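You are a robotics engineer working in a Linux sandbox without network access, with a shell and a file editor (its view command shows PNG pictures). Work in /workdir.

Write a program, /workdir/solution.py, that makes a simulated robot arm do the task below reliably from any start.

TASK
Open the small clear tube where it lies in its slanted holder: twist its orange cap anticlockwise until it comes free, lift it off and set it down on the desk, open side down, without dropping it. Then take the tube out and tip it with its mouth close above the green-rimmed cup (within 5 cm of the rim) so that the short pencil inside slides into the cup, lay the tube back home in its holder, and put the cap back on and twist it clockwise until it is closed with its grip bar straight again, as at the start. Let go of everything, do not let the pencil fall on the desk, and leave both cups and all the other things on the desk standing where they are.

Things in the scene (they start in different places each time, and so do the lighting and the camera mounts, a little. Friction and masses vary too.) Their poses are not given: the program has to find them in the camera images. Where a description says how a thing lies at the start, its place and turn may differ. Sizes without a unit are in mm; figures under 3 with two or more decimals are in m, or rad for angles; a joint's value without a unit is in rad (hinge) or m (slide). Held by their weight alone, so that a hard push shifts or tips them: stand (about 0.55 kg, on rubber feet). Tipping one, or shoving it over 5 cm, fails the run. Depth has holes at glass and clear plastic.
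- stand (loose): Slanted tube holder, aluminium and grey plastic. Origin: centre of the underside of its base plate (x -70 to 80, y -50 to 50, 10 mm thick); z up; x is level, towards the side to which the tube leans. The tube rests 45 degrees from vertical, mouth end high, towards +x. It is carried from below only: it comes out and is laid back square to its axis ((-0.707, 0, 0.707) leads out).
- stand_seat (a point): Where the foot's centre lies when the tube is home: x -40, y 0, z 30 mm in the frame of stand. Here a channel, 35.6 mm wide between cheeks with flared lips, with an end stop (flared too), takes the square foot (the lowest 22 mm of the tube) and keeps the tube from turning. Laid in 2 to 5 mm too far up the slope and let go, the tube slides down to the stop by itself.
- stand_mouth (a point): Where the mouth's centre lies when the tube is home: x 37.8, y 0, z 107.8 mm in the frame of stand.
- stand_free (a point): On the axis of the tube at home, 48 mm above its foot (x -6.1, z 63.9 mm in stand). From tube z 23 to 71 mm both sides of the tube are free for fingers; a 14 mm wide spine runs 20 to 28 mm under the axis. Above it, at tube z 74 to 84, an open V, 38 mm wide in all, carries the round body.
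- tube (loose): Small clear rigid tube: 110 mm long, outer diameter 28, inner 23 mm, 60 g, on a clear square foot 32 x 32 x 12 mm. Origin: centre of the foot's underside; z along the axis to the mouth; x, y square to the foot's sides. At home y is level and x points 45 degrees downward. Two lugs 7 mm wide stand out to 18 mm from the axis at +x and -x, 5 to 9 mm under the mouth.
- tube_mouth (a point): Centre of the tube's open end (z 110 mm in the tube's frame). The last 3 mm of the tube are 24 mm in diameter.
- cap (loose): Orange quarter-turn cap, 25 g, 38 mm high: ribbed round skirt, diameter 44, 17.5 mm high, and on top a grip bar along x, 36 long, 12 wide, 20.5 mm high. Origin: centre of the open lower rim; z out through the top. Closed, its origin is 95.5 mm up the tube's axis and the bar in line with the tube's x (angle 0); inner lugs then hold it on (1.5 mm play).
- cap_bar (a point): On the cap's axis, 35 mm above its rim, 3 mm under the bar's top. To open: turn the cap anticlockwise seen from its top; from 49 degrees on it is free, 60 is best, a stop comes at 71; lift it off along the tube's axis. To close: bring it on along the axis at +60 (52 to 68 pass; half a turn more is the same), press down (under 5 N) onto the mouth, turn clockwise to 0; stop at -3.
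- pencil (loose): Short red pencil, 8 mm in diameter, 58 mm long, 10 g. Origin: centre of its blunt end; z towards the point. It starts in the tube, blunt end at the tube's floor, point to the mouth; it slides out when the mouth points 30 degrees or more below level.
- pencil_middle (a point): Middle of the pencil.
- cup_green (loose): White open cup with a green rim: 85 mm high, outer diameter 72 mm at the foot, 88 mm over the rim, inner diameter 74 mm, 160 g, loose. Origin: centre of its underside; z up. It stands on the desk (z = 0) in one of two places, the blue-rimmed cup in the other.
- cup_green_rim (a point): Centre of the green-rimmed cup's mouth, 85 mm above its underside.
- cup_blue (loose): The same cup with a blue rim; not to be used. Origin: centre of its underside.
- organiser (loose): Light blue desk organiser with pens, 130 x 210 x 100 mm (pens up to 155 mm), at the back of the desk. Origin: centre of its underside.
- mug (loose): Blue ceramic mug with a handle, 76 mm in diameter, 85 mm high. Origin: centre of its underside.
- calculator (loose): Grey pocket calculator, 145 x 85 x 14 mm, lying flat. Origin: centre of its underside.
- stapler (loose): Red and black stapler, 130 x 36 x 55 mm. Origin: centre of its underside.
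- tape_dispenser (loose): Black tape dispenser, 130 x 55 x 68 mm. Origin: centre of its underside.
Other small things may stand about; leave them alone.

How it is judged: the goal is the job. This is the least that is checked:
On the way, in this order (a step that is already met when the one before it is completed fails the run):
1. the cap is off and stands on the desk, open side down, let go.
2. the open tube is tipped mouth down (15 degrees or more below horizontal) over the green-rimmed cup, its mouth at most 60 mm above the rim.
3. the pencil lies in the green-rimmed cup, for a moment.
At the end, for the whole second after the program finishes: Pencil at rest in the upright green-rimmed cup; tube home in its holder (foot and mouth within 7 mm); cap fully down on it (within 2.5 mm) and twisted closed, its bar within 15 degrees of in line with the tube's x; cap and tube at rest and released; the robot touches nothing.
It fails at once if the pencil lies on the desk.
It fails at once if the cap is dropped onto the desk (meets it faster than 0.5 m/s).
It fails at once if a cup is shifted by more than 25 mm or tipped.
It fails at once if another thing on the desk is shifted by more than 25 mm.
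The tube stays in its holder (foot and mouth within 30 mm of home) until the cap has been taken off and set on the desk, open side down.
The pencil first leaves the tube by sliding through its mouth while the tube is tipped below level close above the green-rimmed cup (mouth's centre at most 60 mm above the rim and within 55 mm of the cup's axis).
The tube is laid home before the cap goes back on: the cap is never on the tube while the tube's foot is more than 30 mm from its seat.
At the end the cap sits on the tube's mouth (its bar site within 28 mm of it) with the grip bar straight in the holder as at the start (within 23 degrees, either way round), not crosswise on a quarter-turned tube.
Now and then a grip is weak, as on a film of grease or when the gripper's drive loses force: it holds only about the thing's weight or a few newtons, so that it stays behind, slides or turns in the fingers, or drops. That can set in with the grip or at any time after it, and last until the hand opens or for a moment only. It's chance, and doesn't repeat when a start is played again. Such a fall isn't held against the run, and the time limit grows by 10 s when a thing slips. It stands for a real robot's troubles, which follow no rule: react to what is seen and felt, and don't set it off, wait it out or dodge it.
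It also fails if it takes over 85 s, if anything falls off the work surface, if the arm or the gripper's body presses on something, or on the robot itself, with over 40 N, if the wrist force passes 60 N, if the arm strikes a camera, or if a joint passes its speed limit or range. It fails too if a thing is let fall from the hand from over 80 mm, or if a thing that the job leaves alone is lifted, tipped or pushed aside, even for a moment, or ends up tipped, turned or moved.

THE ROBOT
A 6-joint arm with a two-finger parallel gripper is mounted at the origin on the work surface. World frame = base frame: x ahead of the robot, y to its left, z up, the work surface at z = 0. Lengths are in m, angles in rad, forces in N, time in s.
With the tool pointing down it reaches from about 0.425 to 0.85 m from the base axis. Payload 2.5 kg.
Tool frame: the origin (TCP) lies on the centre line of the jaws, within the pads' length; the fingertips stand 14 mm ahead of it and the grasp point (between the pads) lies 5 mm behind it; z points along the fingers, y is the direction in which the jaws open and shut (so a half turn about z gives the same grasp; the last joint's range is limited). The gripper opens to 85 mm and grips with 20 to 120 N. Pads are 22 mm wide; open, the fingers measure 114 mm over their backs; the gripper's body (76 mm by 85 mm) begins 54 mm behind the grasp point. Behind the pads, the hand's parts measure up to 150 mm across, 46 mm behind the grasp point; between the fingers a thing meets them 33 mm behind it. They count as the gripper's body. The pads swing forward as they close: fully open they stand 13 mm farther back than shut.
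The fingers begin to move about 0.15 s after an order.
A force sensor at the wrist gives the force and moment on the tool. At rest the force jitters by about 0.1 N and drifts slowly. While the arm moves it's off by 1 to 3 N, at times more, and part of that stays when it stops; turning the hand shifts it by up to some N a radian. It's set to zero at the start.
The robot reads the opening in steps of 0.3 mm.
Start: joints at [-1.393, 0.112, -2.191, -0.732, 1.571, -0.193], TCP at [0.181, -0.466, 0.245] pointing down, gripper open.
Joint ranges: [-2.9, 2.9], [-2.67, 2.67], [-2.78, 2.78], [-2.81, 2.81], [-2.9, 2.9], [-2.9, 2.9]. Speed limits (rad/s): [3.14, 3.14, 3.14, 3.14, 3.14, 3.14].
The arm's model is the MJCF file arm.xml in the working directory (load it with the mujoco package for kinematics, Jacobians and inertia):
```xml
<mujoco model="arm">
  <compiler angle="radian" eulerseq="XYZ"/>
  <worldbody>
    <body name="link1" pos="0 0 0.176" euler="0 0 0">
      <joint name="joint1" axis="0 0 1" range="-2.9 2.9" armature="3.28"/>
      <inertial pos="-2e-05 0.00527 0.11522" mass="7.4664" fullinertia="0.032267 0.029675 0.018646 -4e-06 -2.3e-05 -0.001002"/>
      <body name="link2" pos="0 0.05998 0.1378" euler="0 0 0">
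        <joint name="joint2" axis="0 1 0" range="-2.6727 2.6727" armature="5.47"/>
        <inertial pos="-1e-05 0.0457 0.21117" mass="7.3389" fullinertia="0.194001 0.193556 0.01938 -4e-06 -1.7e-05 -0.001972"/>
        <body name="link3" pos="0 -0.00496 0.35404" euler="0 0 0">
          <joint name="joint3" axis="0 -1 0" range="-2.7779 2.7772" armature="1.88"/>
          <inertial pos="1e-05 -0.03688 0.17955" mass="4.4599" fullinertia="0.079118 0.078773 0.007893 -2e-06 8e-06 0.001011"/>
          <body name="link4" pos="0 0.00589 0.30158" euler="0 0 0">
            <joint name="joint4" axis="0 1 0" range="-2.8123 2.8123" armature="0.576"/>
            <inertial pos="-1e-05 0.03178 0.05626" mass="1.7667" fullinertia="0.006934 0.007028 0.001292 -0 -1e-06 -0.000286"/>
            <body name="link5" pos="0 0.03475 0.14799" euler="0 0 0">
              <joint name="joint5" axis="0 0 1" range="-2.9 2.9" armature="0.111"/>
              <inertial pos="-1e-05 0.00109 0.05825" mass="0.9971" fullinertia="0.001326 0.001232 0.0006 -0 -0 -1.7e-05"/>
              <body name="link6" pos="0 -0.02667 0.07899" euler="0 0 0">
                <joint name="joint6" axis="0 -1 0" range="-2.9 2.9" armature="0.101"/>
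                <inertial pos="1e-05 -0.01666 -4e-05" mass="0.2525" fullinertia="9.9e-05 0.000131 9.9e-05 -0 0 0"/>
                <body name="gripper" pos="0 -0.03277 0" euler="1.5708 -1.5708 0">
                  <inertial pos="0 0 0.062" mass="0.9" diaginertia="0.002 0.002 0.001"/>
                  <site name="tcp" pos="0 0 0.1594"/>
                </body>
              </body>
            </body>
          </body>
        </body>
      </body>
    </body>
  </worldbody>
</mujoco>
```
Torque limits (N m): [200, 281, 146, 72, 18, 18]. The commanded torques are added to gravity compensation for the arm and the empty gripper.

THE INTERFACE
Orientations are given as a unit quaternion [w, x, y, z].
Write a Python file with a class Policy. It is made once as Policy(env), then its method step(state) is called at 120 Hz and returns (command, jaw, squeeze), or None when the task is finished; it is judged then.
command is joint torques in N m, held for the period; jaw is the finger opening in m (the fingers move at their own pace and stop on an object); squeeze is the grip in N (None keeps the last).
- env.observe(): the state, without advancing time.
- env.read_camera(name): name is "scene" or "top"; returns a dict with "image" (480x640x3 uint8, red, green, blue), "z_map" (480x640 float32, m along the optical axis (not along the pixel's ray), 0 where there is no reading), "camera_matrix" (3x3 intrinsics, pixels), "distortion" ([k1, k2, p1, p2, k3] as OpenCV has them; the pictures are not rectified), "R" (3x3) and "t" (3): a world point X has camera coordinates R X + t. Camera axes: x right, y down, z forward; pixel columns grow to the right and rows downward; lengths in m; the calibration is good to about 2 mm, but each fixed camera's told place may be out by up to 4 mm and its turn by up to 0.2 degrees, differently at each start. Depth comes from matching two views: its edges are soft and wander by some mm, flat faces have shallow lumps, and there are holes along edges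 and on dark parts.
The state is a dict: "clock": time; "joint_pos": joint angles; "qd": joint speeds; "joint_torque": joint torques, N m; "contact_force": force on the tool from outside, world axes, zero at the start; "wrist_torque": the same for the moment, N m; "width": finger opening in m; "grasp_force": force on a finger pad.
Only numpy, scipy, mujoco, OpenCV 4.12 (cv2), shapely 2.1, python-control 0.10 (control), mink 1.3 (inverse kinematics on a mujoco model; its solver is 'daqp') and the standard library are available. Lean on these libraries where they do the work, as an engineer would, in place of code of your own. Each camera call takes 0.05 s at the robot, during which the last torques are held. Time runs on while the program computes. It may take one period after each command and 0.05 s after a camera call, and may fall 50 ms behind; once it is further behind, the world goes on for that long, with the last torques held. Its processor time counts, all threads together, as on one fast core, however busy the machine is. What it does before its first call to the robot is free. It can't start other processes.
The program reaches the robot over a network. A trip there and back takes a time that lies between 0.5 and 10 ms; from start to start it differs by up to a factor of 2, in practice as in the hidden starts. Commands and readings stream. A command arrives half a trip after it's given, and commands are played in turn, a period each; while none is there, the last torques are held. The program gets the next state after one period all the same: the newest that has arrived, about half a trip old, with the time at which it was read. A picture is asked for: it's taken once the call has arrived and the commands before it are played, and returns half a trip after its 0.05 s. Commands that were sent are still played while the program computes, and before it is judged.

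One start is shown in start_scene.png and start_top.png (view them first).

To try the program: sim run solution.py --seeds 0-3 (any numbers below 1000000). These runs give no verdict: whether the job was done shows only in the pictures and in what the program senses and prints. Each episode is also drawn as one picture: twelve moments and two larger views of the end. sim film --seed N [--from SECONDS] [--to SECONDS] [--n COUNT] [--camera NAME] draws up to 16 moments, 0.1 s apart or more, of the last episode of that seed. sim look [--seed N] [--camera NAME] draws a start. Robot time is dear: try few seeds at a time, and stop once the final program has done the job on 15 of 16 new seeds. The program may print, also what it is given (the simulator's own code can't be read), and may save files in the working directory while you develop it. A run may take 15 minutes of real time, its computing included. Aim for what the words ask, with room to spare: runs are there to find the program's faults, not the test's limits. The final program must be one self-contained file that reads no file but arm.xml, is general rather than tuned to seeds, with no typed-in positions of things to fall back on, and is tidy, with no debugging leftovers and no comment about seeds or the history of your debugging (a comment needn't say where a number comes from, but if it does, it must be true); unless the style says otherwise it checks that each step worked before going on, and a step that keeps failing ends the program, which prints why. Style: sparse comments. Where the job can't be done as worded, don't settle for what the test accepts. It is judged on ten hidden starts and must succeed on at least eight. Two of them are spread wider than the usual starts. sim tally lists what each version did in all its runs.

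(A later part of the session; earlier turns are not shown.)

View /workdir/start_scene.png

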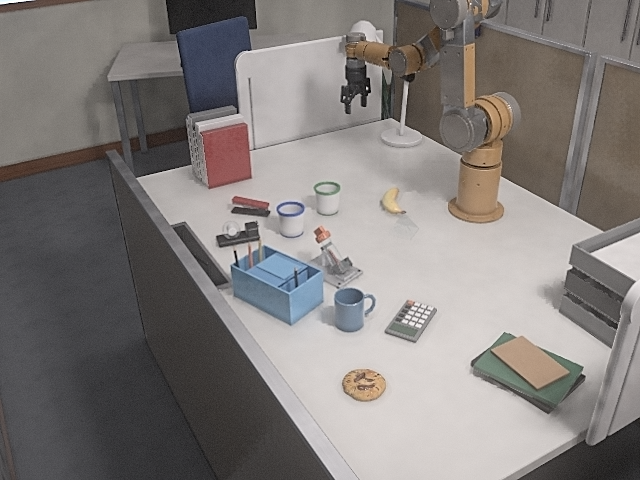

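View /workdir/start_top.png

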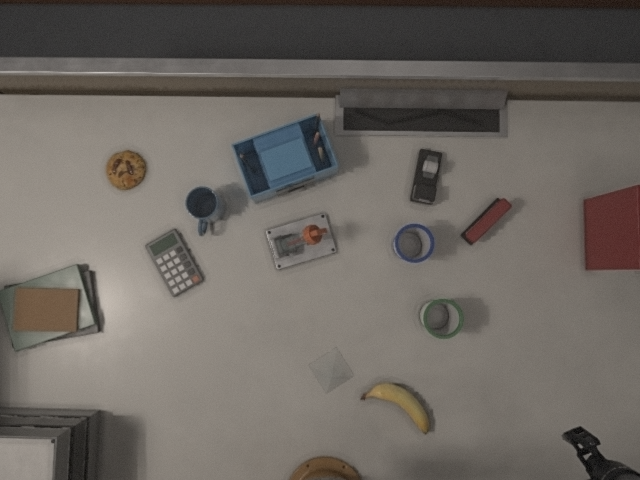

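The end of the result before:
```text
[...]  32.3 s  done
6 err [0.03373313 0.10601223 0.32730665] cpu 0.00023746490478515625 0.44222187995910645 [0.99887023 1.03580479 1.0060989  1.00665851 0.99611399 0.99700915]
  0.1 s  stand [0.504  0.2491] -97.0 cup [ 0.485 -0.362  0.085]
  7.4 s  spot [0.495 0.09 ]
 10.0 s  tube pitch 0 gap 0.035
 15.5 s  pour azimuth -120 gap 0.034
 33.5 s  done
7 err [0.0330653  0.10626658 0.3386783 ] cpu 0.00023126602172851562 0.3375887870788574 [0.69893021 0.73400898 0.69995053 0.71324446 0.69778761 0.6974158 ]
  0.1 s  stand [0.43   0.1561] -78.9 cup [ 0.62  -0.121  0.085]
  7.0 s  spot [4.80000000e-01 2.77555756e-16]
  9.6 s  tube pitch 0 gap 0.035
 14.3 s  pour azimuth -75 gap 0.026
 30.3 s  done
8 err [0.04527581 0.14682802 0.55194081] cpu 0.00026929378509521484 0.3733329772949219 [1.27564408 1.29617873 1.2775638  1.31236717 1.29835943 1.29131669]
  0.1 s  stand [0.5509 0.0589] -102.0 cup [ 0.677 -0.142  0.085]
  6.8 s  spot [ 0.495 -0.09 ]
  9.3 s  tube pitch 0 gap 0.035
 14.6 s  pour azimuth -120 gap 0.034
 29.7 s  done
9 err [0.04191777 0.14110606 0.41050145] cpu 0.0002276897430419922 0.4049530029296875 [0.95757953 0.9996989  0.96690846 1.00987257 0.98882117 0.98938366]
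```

```bash
cd /workdir; cat > dev/reach.py <<'E'
exec(open('solution.py').read())
import matplotlib.pyplot as plt
A=Arm();A.limits=A.limits+10;lim=A.model.jnt_range[:,1]
def marg(S,b,lifts=(0,.024)):
    m=9
    for a in (0,31,62):
      for h in lifts:
        try:q=A.ik(S@TUBE_IN_STAND@CAP_ON_TUBE@shift(z=h)@turn('z',a*DEG)@shift(z=.034)@turn('y',-b*DEG)@turn('x',np.pi))
        except Unreachable:return -.5
        m=min(m,(lim-abs(q))[:5].min())
    return m
f,ax=plt.subplots(4,5,figsize=(19,13));X=np.arange(.35,.63,.01);Y=np.arange(0,.33,.015)
for i,b in enumerate((0,12,24,-12)):
  for j,yaw in enumerate((-55,-90,-105,-120,-135)):
    M=np.array([[marg(shift(x,y)@turn('z',yaw*DEG),b) for y in Y] for x in X]);ax[i,j].pcolormesh(Y,X,M,vmin=-.4,vmax=.4,cmap='RdBu');ax[i,j].contour(Y,X,M,[0.02]);ax[i,j].set_title(f'{b} {yaw}')
plt.tight_layout();plt.savefig('pics/a.png')
S=shift(.4,.2595)@turn('z',-100.2*DEG)
for h in (0,.01,.024,.04):print(A.ik(S@TUBE_IN_STAND@CAP_ON_TUBE@shift(z=h)@BAR_GRIP).round(3))
E
python dev/reach.py; for s in $(seq 40 159); do sim look --seed $s --camera top; done | tail -1
cat > dev/dist.py <<'E'
exec(open('solution.py').read())
import pickle,matplotlib.pyplot as plt
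D=[pickle.load(open(f'data/s{k}.pkl','rb'))['top'][0] for k in range(10)];c=dict(D[0]);c['R']=Rotation.from_matrix([d['R'] for d in D]).mean().as_matrix();c['t']=np.mean([d['t'] for d in D],0)
c['z_map']=np.full((480,640),1.13,np.float32);R=[]
for k in range(2,152):
    c['image']=cv2.imread(f'pics/look_{k}.png')[...,::-1];v=View([c],0)
    try:S=find_stand(v);cup=find_cup(v);R.append([k+8,*S[:2,3],heading(S[:,0])/DEG,*cup[:2]])
    except Failure as e:print(k+8,e)
R=np.array(R);np.save('data/dist.npy',R);f,a=plt.subplots(1,2,figsize=(18,9));plt.colorbar(a[0].scatter(R[:,2],R[:,1],c=R[:,3],cmap='jet'));a[1].plot(R[:,5],R[:,4],'.')
for r in R:a[0].text(r[2],r[1],int(r[0]));a[1].text(r[5],r[4],int(r[0]))
plt.tight_layout();plt.savefig('pics/b.png')
E
python dev/dist.py
```

View /workdir/pics/a.png

View /workdir/pics/b.png

```text
[-0.109  0.968 -2.744 -2.21   2.354  1.668]
[-0.129  0.904 -2.766 -2.149  2.355  1.64 ]
[-0.157  0.802 -2.791 -2.044  2.356  1.6  ]
[-0.19   0.667 -2.81  -1.895  2.356  1.554]
picture: /workdir/pics/look_151.png
```

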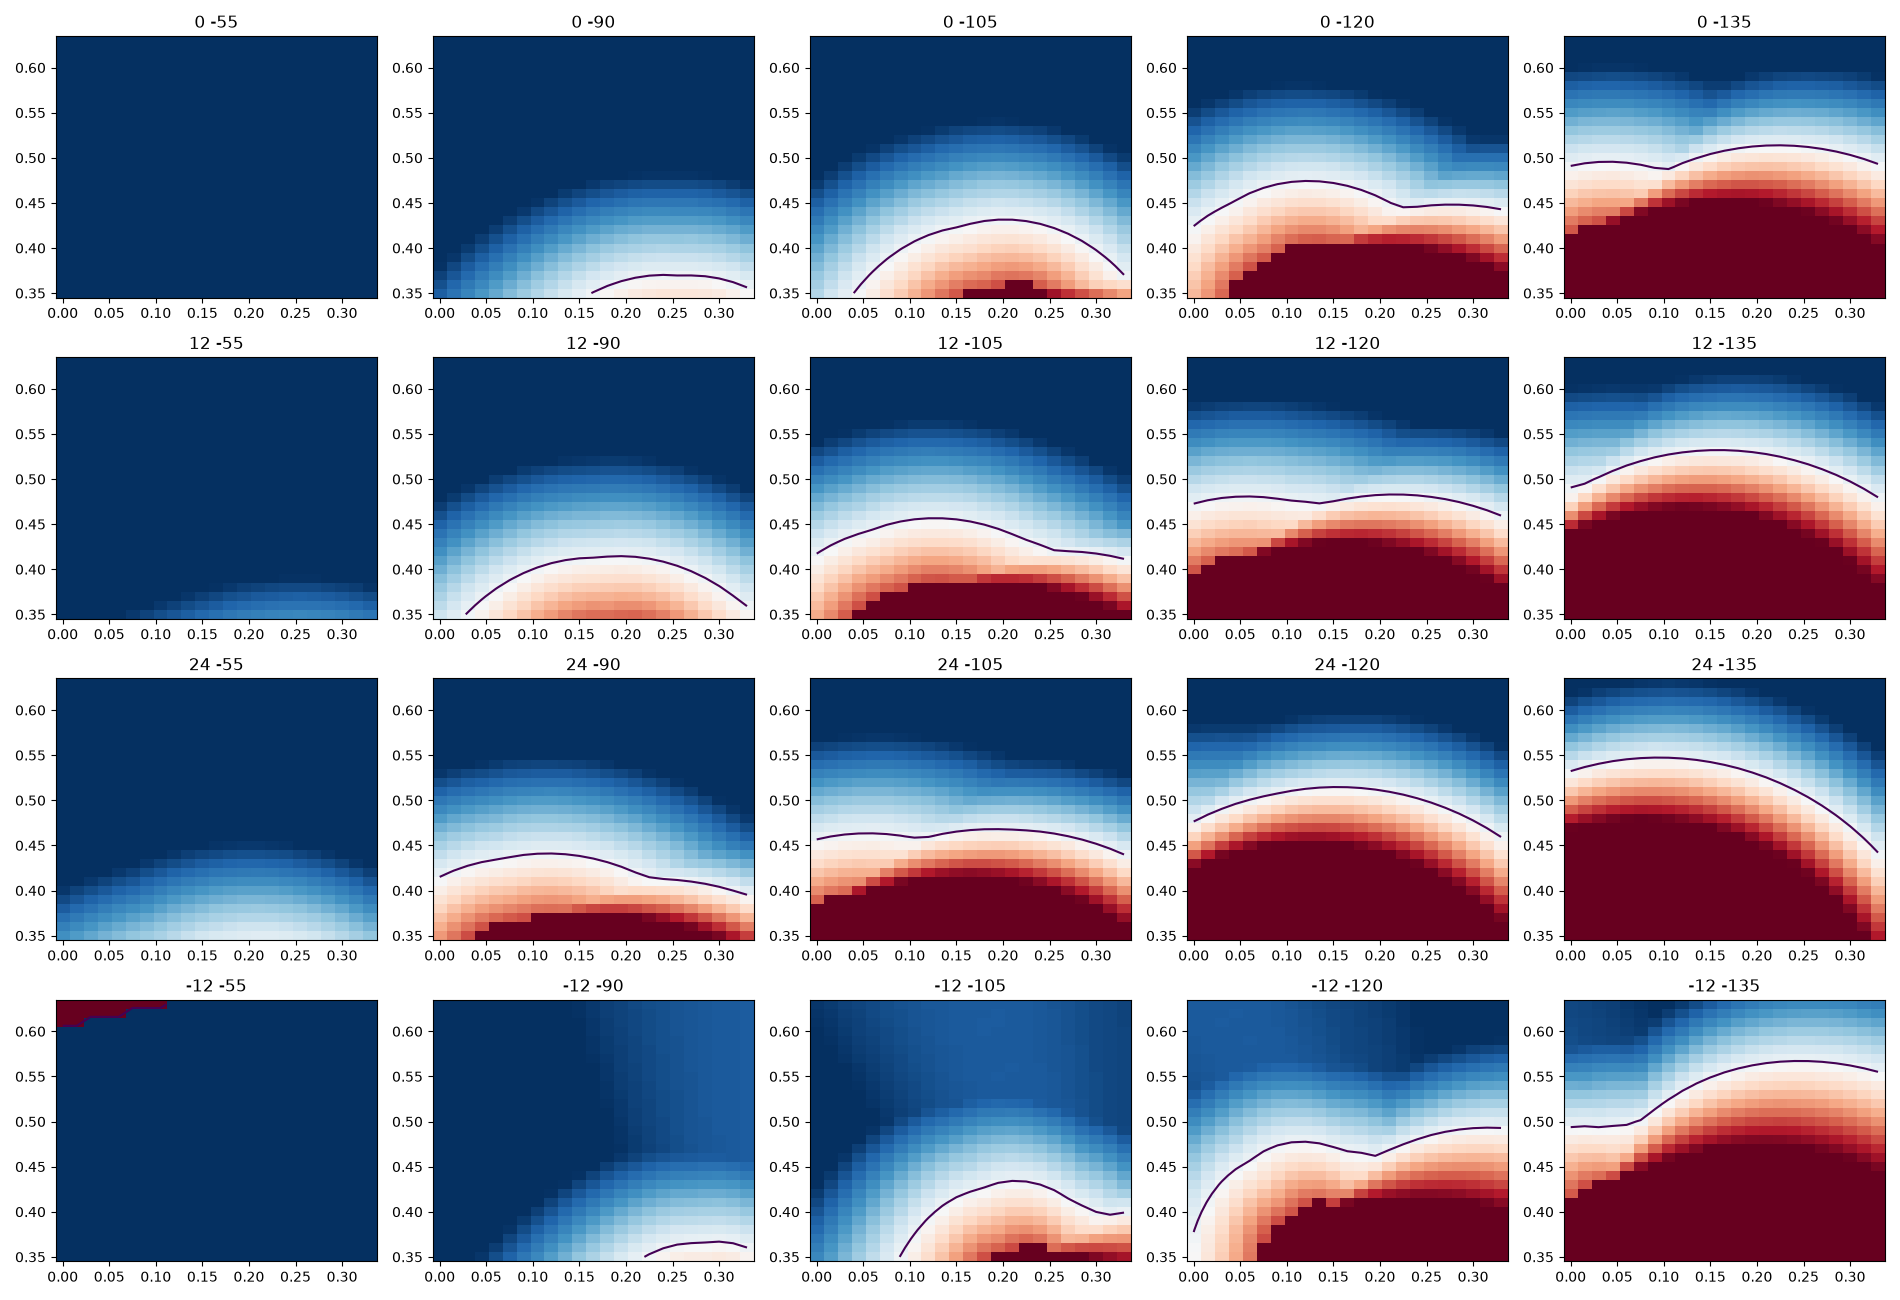

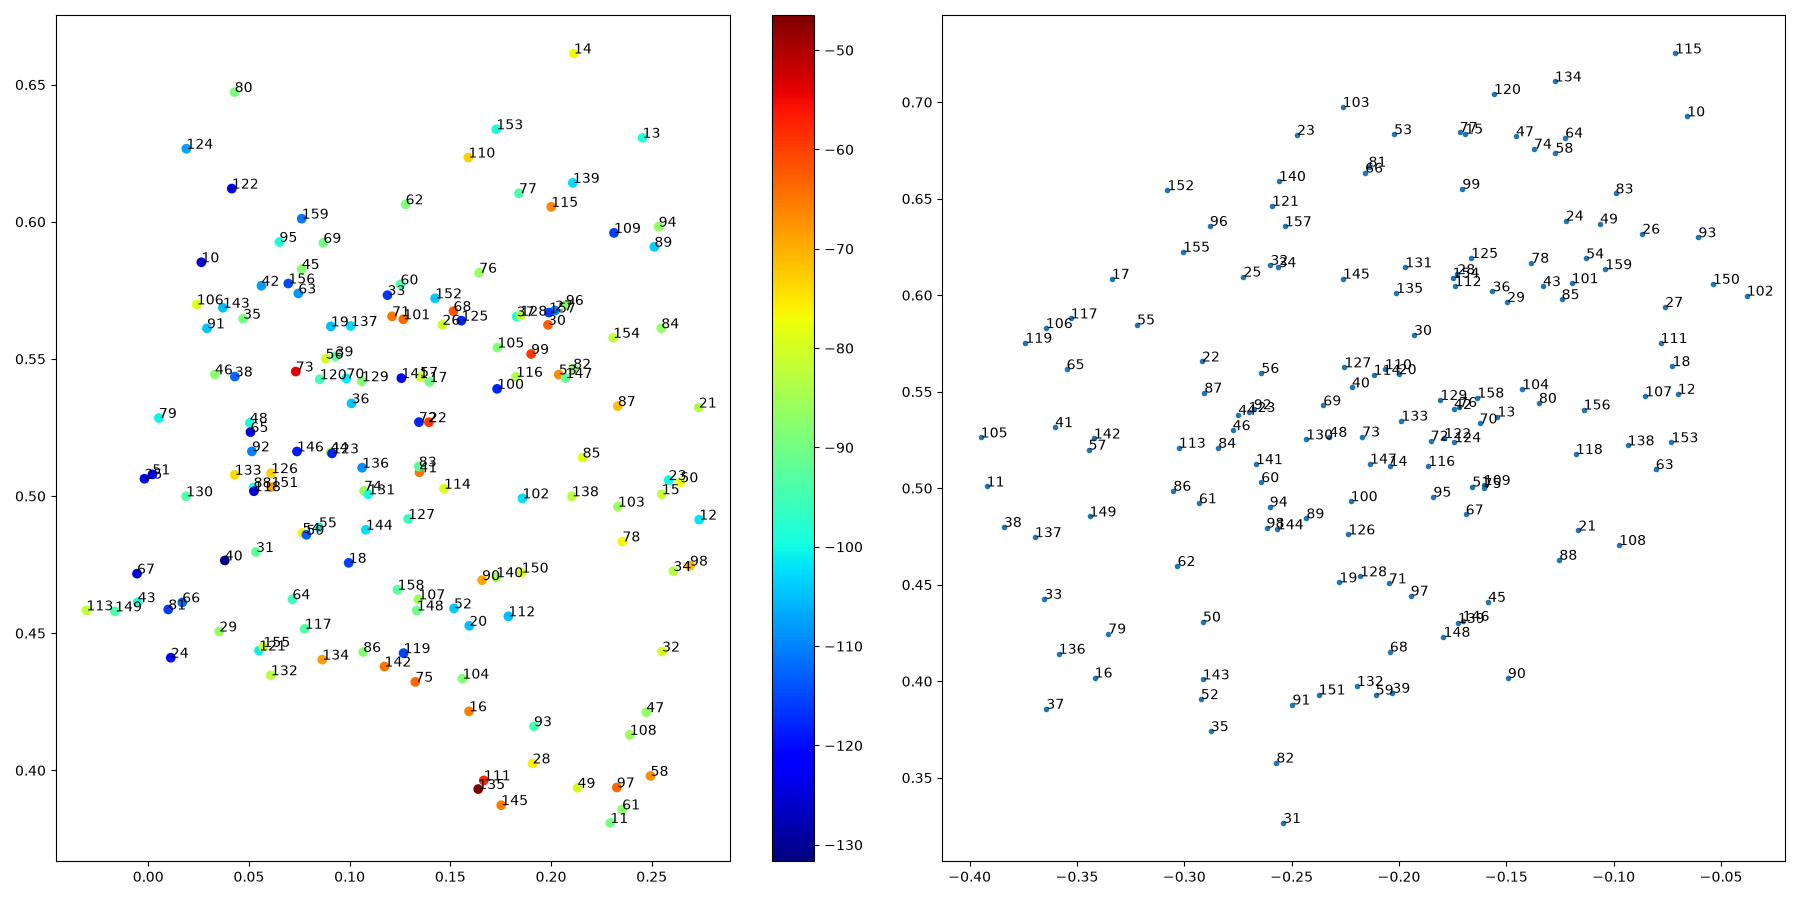

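```bash
cd /workdir; cat > dev/reach.py <<'E'
exec(open('solution.py').read())
import matplotlib.pyplot as plt
A=Arm();A.limits=A.limits+10;lim=A.model.jnt_range[:,1]
def marg(S,b,P):
    m=9
    for a,x,h in P:
        try:q=A.ik(S@TUBE_IN_STAND@CAP_ON_TUBE@shift(x=x,z=h)@turn('z',a*DEG)@shift(z=.02+.011*abs(np.sin(b*DEG)))@turn('y',-b*DEG)@turn('x',np.pi)@shift(z=-.014))
        except Unreachable:return -.5
        m=min(m,(lim-abs(q))[:5].min())
    return m
def full(S,b): return min(marg(S,b,[(0,0,.006),(31,0,0),(62,0,0),(62,0,.02)]),max(marg(S,b,[(0,x,h)]) for x,h in((0,.026),(.04,.006),(-.04,.006))))
R=np.load('data/dist.npy');R=np.r_[R,[[5,.4,.2595,-100.2,0,0]]]
for r in R:
    S=shift(r[1],r[2])@turn('z',r[3]*DEG);m=marg(S,0,[(0,0,.03),(0,0,0)])
    if m<.08: print(r[:4].round(3),round(marg(S,0,[(0,0,0)]),3),round(m,3),np.round([full(S,b) for b in(-24,-16,-8,0,8,16)],3),np.round([marg(S,-8,[(0,x,h)]) for x,h in((0,.026),(.04,.006),(-.04,.006))],3))
E
python dev/reach.py; sim run dev/logged.py --seeds 0
```

```text
[ 11.      0.381   0.229 -89.857] 0.06 0.06 [ 0.256  0.148  0.089  0.06  -0.055 -0.111] [0.115 0.113 0.077]
[ 2.40000e+01  4.41000e-01  1.10000e-02 -1.20186e+02] 0.039 0.039 [ 0.234  0.127  0.067  0.039 -0.076 -0.127] [0.094 0.091 0.056]
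[ 4.00000e+01  4.77000e-01  3.80000e-02 -1.31671e+02] 0.027 -0.048 [ 0.001  0.004  0.004 -0.026 -0.022 -0.218] [-0.055 -0.015  0.036]
[ 119.       0.443    0.127 -115.145] -0.012 -0.049 [ 0.001 -0.031 -0.033 -0.041 -0.083 -0.2  ] [-0.053 -0.032 -0.017]
[   5.      0.4     0.26 -100.2 ] 0.033 -0.022 [ 0.006  0.003  0.008 -0.007 -0.026 -0.131] [-0.031 -0.001  0.033]
seed 0: stopped at 21.90 s: the force at the wrist passed 60 N (21.9 s)
  peaks (forces smoothed over 0.04 s; joint_speed as a share of its limit): {'wrist_N': 60.08, 'joint_speed': 0.58}
  printed:
      0.1 s  stand [0.4065 0.1935] -80.6 cup [ 0.543 -0.093  0.085]
      5.6 s  touch 1.9 side -3.9 width 0.0110
      6.7 s  turned
      7.5 s  spot [0.54  0.075]
      9.4 s  cap down 0.0026787352896271432
     10.3 s  tube pitch 0 gap 0.035
     14.0 s  tube side -8.1 width 0.0268
     14.8 s  pour azimuth -105 gap 0.035
     18.7 s  poured
seed 0 drawn, picture: /workdir/pics/film_12_0.png
1 run
```

View /workdir/pics/film_12_0.png

```bash
cd /workdir; ls data; sim film --seed 0 --from 12.5 --to 22 --n 16
```

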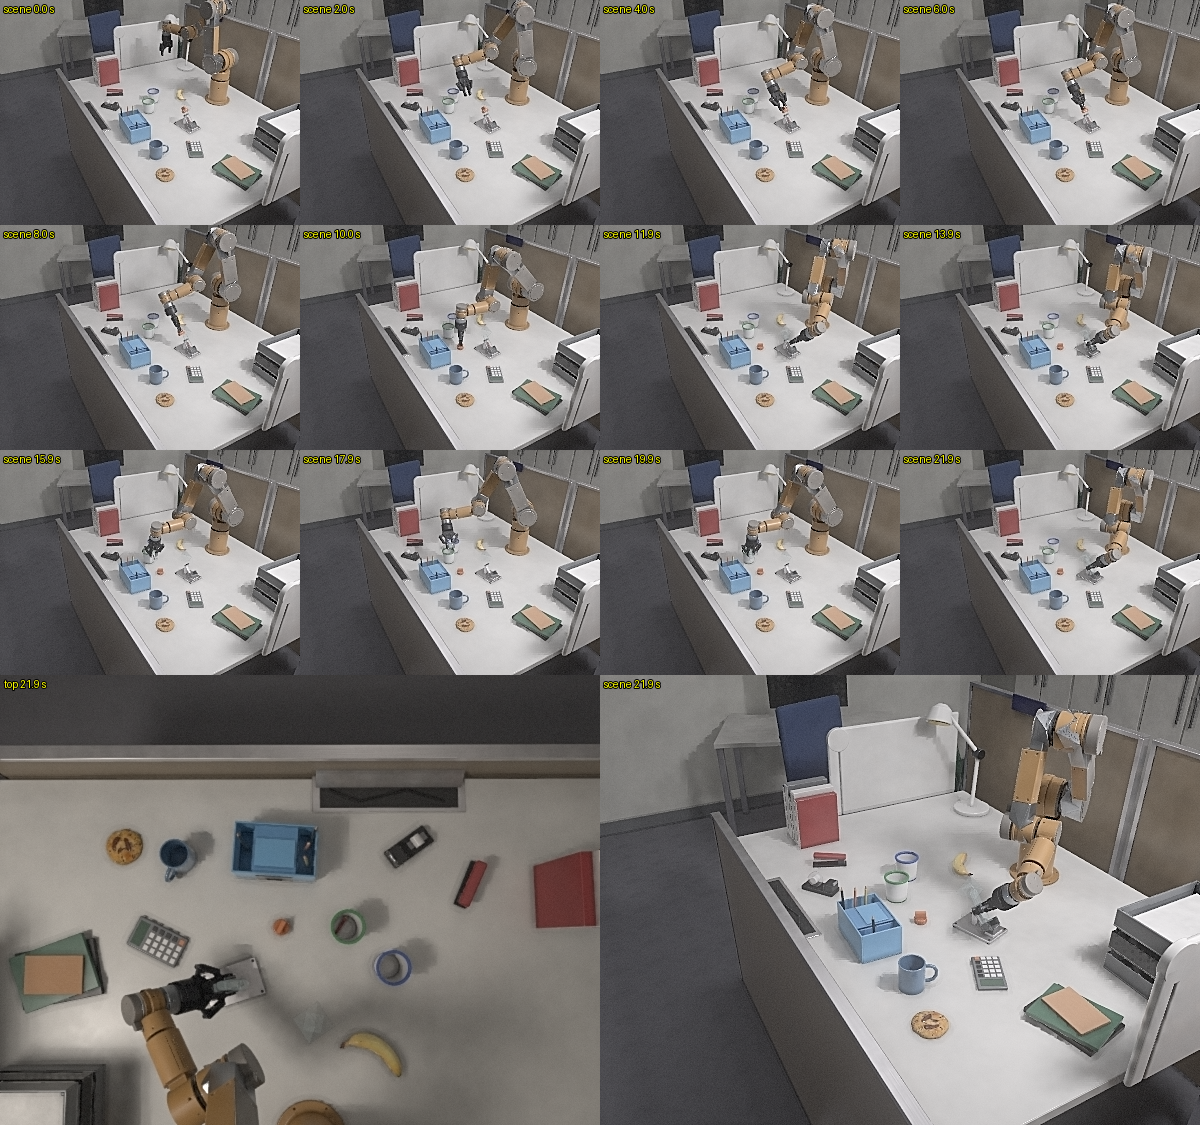

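```text
dist.npy
id.pkl
s0.pkl
s1.pkl
s2.pkl
s3.pkl
s4.pkl
s5.pkl
s6.pkl
s7.pkl
s8.pkl
s9.pkl
picture: /workdir/pics/part_0_0.png
```

```bash
cd /workdir; cat > dev/log.py <<'E'


import pickle as _pk, os as _os
_Base = Policy
class _Env:
    def __init__(s, env, owner): s.env, s.o = env, owner
    def observe(s): return s.env.observe()
    def read_camera(s, n):
        f = s.env.read_camera(n); s.o._put('pic', (n, s.o.state, f, {k: v.copy() for k, v in s.o.offsets.items()})); return f
class Policy(_Base):
    def __init__(s, env):
        s._name = '/workdir/data/tmp_%s.pkl' % _os.urandom(4).hex(); s._f = open(s._name, 'wb'); s._n = False
        super().__init__(_Env(env, s))
    def _put(s, k, v):
        _pk.dump((k, v), s._f); s._f.flush()
    def say(s, t):
        s._put('said', (s.state['clock'], t)); s._put('stand', getattr(s, 'stand', None)); super().say(t)
    def step(s, st):
        try: r = super().step(st)
        except Exception:
            import traceback; print(traceback.format_exc()); r = None
        if not s._n and hasattr(s, 'stand'):
            s._n = '%d_%d' % (s.stand[0, 3] * 1e3, s.stand[1, 3] * 1e3); print('log', s._n); _os.rename(s._name, '/workdir/data/r_%s.pkl' % s._n)
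        if r is not None: s._put('log', dict(st, ref=s.arm.history[1] if s.arm.history else s.q, tau=r[0], jaw=r[1]))
        else: print('friction', s.arm.friction.round(2))
        return r
E
cat > dev/rd.py <<'E'
import pickle,sys,collections,matplotlib.pyplot as plt
exec(open('/workdir/solution.py').read())
np.set_printoptions(precision=4,suppress=True)
def load(n):
    D=collections.defaultdict(list);f=open(f'/workdir/data/r_{n}.pkl','rb')
    try:
        while 1:k,v=pickle.load(f);D[k].append(v)
    except (EOFError,pickle.UnpicklingError):return D
def views(D):
    G=collections.OrderedDict()
    for n,st,f,off in D['pic']:G.setdefault((st['clock'],n),[st,off,[]])[2].append(f)
    off=D['pic'][-1][3]
    return [(t,n,st,View(fs,off[n])) for (t,n),(st,_,fs) in G.items()]
def plot(n,spans):
    D=load(n);A=Arm();f,a=plt.subplots(5,len(spans),figsize=(19,14),squeeze=False)
    for j,(lo,hi) in enumerate(spans):
        L=[l for l in D['log'] if lo<=l['clock']<=hi];g=lambda k:np.array([l[k] for l in L]);t=g('clock');P=np.array([A.fk(q) for q in g('joint_pos')]);R=P[0,:3,:3]
        F=g('contact_force');M=g('wrist_torque')
        a[0,j].plot(t,(F-F[:8].mean(0))@R);a[0,j].set_title('F (first tool frame)');a[1,j].plot(t,(M-M[:8].mean(0))@R);a[2,j].plot(t,g('width')*1e3,t,g('jaw')*1e3,t,g('grasp_force'))
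        a[3,j].plot(t,(P[:,:3,3]-P[0,:3,3])@R*1e3);a[4,j].plot(t,(np.array([A.fk(q)[:3,3] for q in g('ref')])-P[:,:3,3])@R*1e3)
        for x in a[:,j]:
            x.grid()
            for ts,_ in D['said']:
                if lo<ts<hi:x.axvline(ts,c='k',lw=.5)
    plt.tight_layout();plt.savefig('/workdir/pics/a.png')
if __name__=='__main__': plot(sys.argv[1],[tuple(map(float,s.split('-'))) for s in sys.argv[2:]])
E
python - <<'E'
s=open('/workdir/src/e_task.py').read()
s=s.replace("        self.move_stand(side)\n        yield from self.line(self.home @ shift(x=-0.04, z=0.002)","        return\n        yield from self.line(self.home @ shift(x=-0.04, z=0.002)")
open('/workdir/dev/e_tmp.py','w').write(s)
E
cat src/[a-d]*.py dev/e_tmp.py dev/log.py > dev/logged.py; sim run dev/logged.py --seeds 0;  python dev/rd.py 406_193 3.4-4.6 4.5-7.4 12.8-14.2
```

View /workdir/pics/a.png

```text
seed 0: ran (15.27 s)
  peaks (forces smoothed over 0.04 s; joint_speed as a share of its limit): {'wrist_N': 15.13, 'joint_speed': 0.58}
  printed:
      0.1 s  stand [0.4065 0.1935] -80.6 cup [ 0.543 -0.093  0.085]
    log 406_193
      5.6 s  touch 1.9 side -3.9 width 0.0110
      6.7 s  turned
      7.5 s  spot [0.54  0.075]
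      9.4 s  cap down 0.0026787352896271432
     10.3 s  tube pitch 0 gap 0.035
     14.0 s  tube side -8.1 width 0.0268
    friction [2.82 6.   2.35 1.61 0.35 0.35]
seed 0 drawn, picture: /workdir/pics/film_13_0.png
1 run
```

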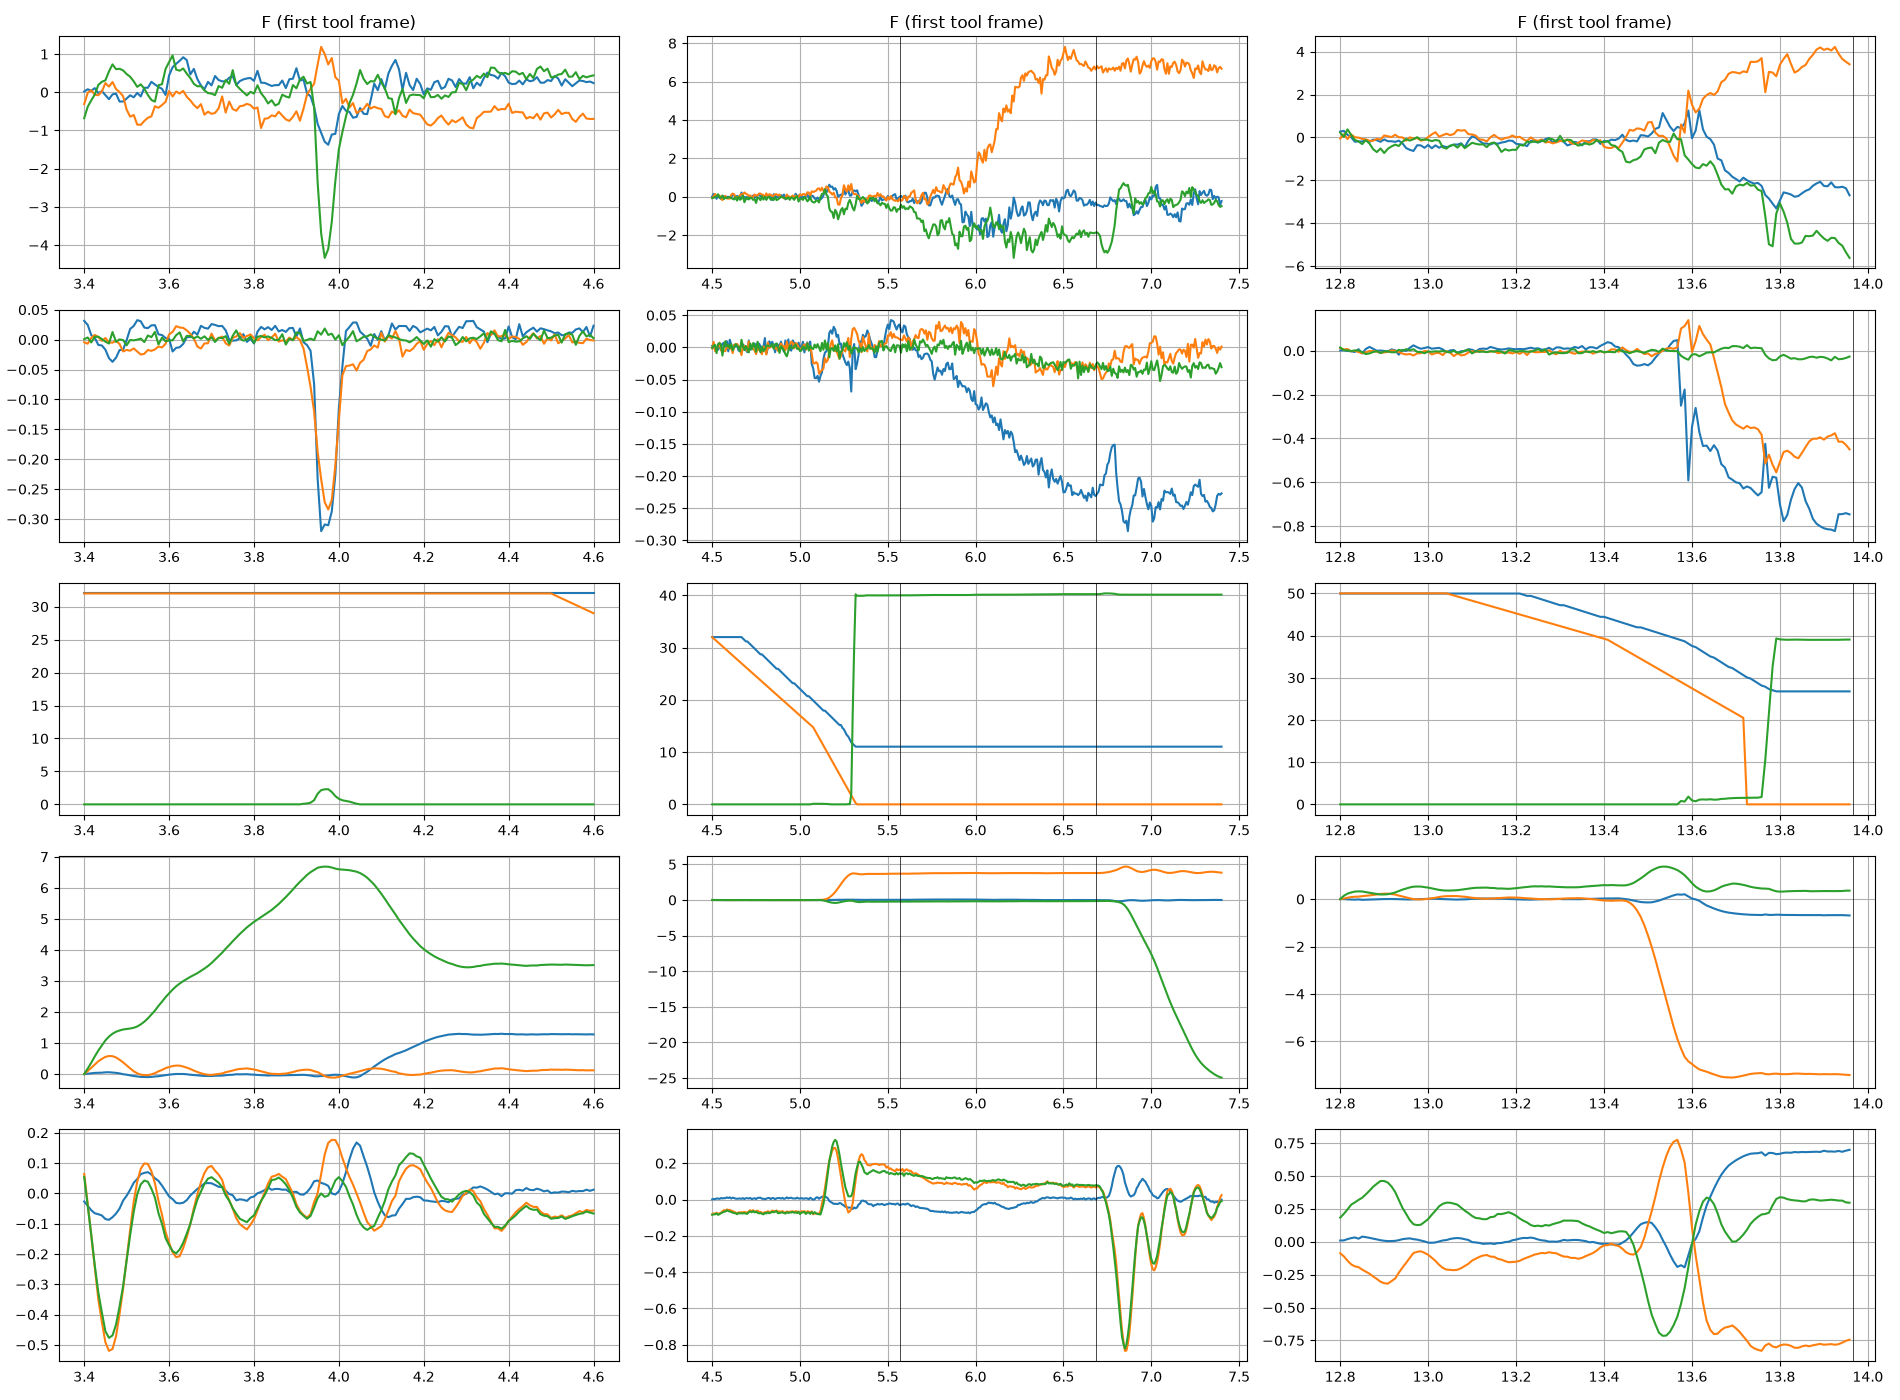

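```bash
cd /workdir; cat > dev/p3.py <<'E'
exec(open('dev/rd.py').read().split("if __name__")[0])
D=load('406_193');f,a=plt.subplots(4,3,figsize=(19,14))
for j,(lo,hi) in enumerate([(2.6,4.6),(6.5,7.5),(12.2,14)]):
    L=[l for l in D['log'] if lo<=l['clock']<=hi];g=lambda k:np.array([l[k] for l in L]);t=g('clock')
    a[0,j].plot(t,(g('ref')-g('joint_pos'))*1e3);a[0,j].legend('123456');a[1,j].plot(t,g('qd'));a[1,j].set_prop_cycle(None);a[1,j].plot(t,np.gradient(g('joint_pos'),t,axis=0),':');a[2,j].plot(t,g('tau'));a[3,j].plot(t,g('grasp_force'));a[3,j].set_ylim(0,.5)
plt.tight_layout();plt.savefig('pics/a.png');print(L[0]['joint_pos'])
E
python dev/p3.py
```

View /workdir/pics/a.png

```text
[ 0.6317  0.542  -2.1196 -0.6675  0.8878 -0.9501]
```

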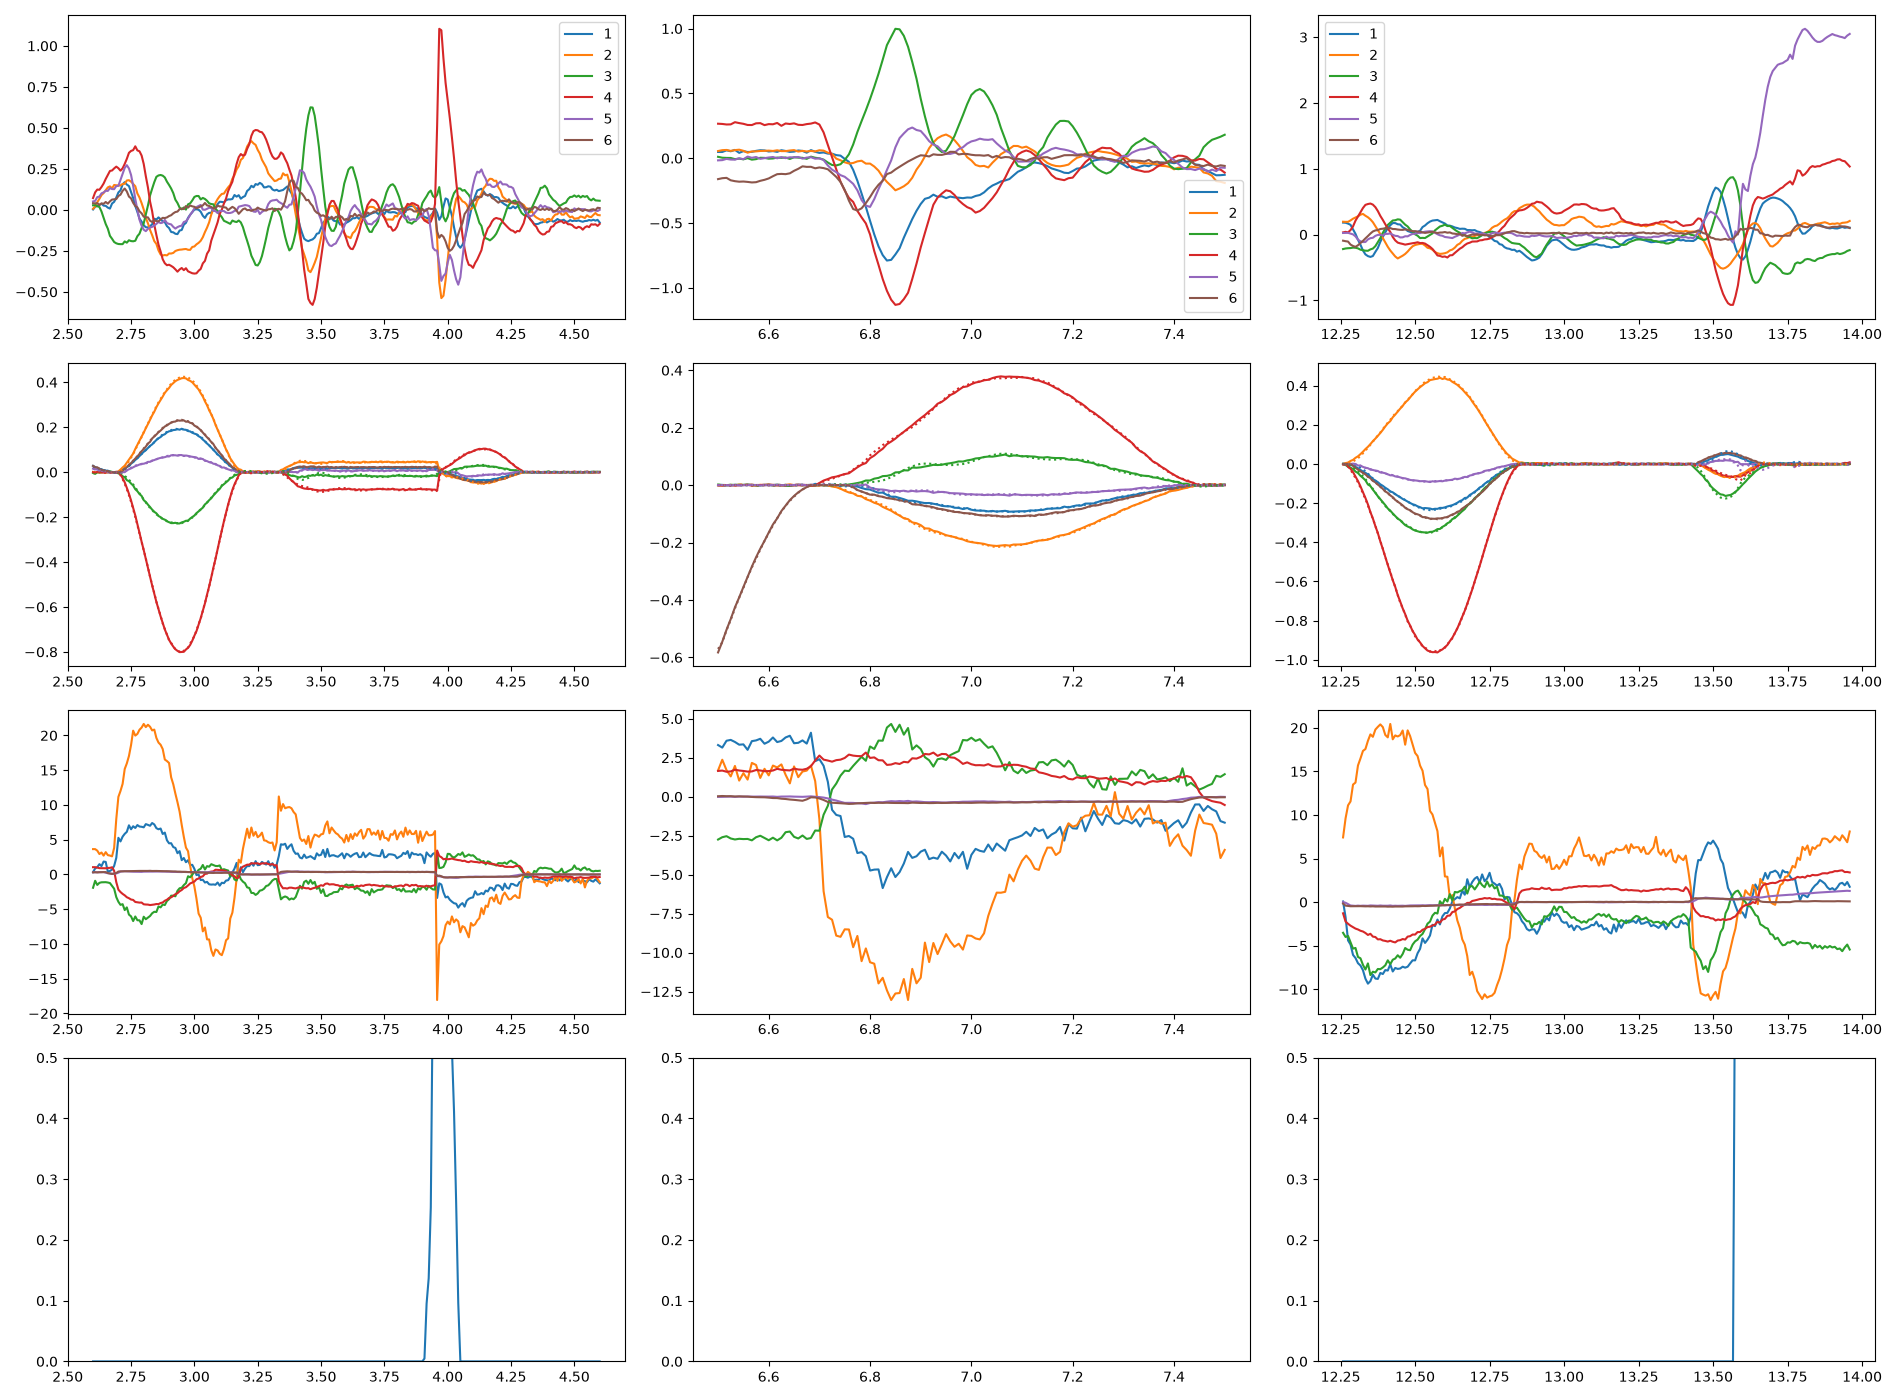

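```bash
cd /workdir; cat > dev/lin.py <<'E'
exec(open('solution.py').read())
from scipy.linalg import expm
A=Arm();B=np.diag(A.model.dof_armature);K=np.diag([4000,5700,2850,1300,360,360.])
def MM(q):
    A.data.qpos[:]=q;mujoco.mj_forward(A.model,A.data);M=np.zeros((6,6));mujoco.mj_fullM(A.model,A.data,M);return M
Ms=[MM(q) for q in([.2,.6,-2.5,-1.6,2.3,0],[.63,.54,-2.1,-.67,.9,0],[-.3,.9,-1.5,-.8,1.6,0])]
I=np.eye(6);Z=0*I
def poles(M,w,kd,kl,delay,c=.002):
    L=np.linalg.inv(M-B);Bi=np.linalg.inv(B);C=K*c
    F=np.block([[Z,Z,I,Z],[Z,Z,Z,I],[-L@K,L@K,-L@C,L@C],[Bi@K,-Bi@K,Bi@C,-Bi@(C+np.diag(A.VISCOUS))]]);G=np.vstack([Z,Z,Z,Bi])
    def dz(T):E=expm(np.block([[F,G],[np.zeros((6,30))]])*T);return E[:24,:24],E[:24,24:]
    P1,G1=dz(delay);P2,G2=dz(DT-delay)
    U=-M@np.hstack([w*w*I+kl*w/DT*I,Z,Z,kd*w*I,-kl*w/DT*I,Z,5*w*w*I])
    S=np.zeros((42,42));S[:24,:24]=P2@P1;S[:24,30:36]=P2@G1;S[:24]+=G2@U;S[24:30,:6]=I;S[30:36]=U;S[36:,36:]=I;S[36:,:6]=I*DT
    z=np.linalg.eigvals(S);s=np.log(z[abs(z)>1e-3].astype(complex))/DT;return s
for w in(20,24,28,32):
  for kd,kl in((1.6,0),(2.2,0),(1.2,.4),(1.6,.4),(1.2,.8),(1.6,.8),(2,.5),(.8,.8),(2,-.4),(1.2,1.2)):
    o=[]
    for dl in(.003,.0083):
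        s=np.concatenate([poles(M,w,kd,kl,dl) for M in Ms]);s=s[abs(s.imag)>5];i=s.real.argmax();o.append(np.round(s[i],1))
    print(w,kd,kl,o)
E
python dev/lin.py | sed 's/np.complex128//g'
```

```text
20 1.6 0 [(-5.4+30.5j), (-4+28.7j)]
20 2.2 0 [(-4+32.2j), (-3.4+31j)]
20 1.2 0.4 [(-5.2+55.6j), (-4.6+34.1j)]
20 1.6 0.4 [(-4.2+36.3j), (-3.6+34.4j)]
20 1.2 0.8 [(0.4+62.5j), (0.3+54.5j)]
20 1.6 0.8 [(-0.6+62.8j), (-0.4+59.9j)]
20 2 0.5 [(-3.3+36.9j), (-2.8+35.6j)]
20 0.8 0.8 [(1.7+56.8j), (1.1+53.8j)]
20 2 -0.4 [(-4.1+26.7j), (-3+25.7j)]
20 1.2 1.2 [(4.7+63.6j), (5.5+60j)]
24 1.6 0 [(-1.4+31.3j), (-0.5+30.1j)]
24 2.2 0 [(-1.5+32.5j), (-0.9+31.6j)]
24 1.2 0.4 [(-1.2+36.4j), (-0.4+34.6j)]
24 1.6 0.4 [(-1.3+36.1j), (-0.6+34.9j)]
24 1.2 0.8 [(2.5+61.9j), (3.1+58.3j)]
24 1.6 0.8 [(1.2+62.3j), (2.3+59.5j)]
24 2 0.5 [(-1.1+36.9j), (-0.6+35.9j)]
24 0.8 0.8 [(3.9+56j), (4.1+52.4j)]
24 2 -0.4 [(-0.8+28j), (-0+27.2j)]
24 1.2 1.2 [(6.9+63.9j), (8.4+60.2j)]
28 1.6 0 [(1.3+32.2j), (2+31.3j)]
28 2.2 0 [(0.5+32.9j), (5.5+133j)]
28 1.2 0.4 [(1.7+36.8j), (2.5+35.5j)]
28 1.6 0.4 [(1+36.5j), (1.6+35.5j)]
28 1.2 0.8 [(4.6+61.7j), (6+58.1j)]
28 1.6 0.8 [(3.2+77j), (5.4+71.3j)]
28 2 0.5 [(0.6+37.1j), (1.1+36.4j)]
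28 0.8 0.8 [(6.4+55.6j), (7.3+52j)]
28 2 -0.4 [(1.5+29.1j), (2.1+28.5j)]
28 1.2 1.2 [(9.3+77.2j), (11.2+70.4j)]
32 1.6 0 [(3.3+33.1j), (3.9+32.3j)]
32 2.2 0 [(2+33.4j), (12.7+137.1j)]
32 1.2 0.4 [(3.9+37.4j), (4.8+38.2j)]
32 1.6 0.4 [(2.8+36.9j), (3.4+36.2j)]
32 1.2 0.8 [(6.6+61.8j), (8.5+58.4j)]
32 1.6 0.8 [(5.3+77.1j), (8.4+71.7j)]
32 2 0.5 [(2.1+37.4j), (6.4+133.8j)]
32 0.8 0.8 [(8.7+55.7j), (10.1+52.1j)]
32 2 -0.4 [(3.2+30.1j), (8.3+134.7j)]
32 1.2 1.2 [(11.8+77.8j), (14.4+70.9j)]
```

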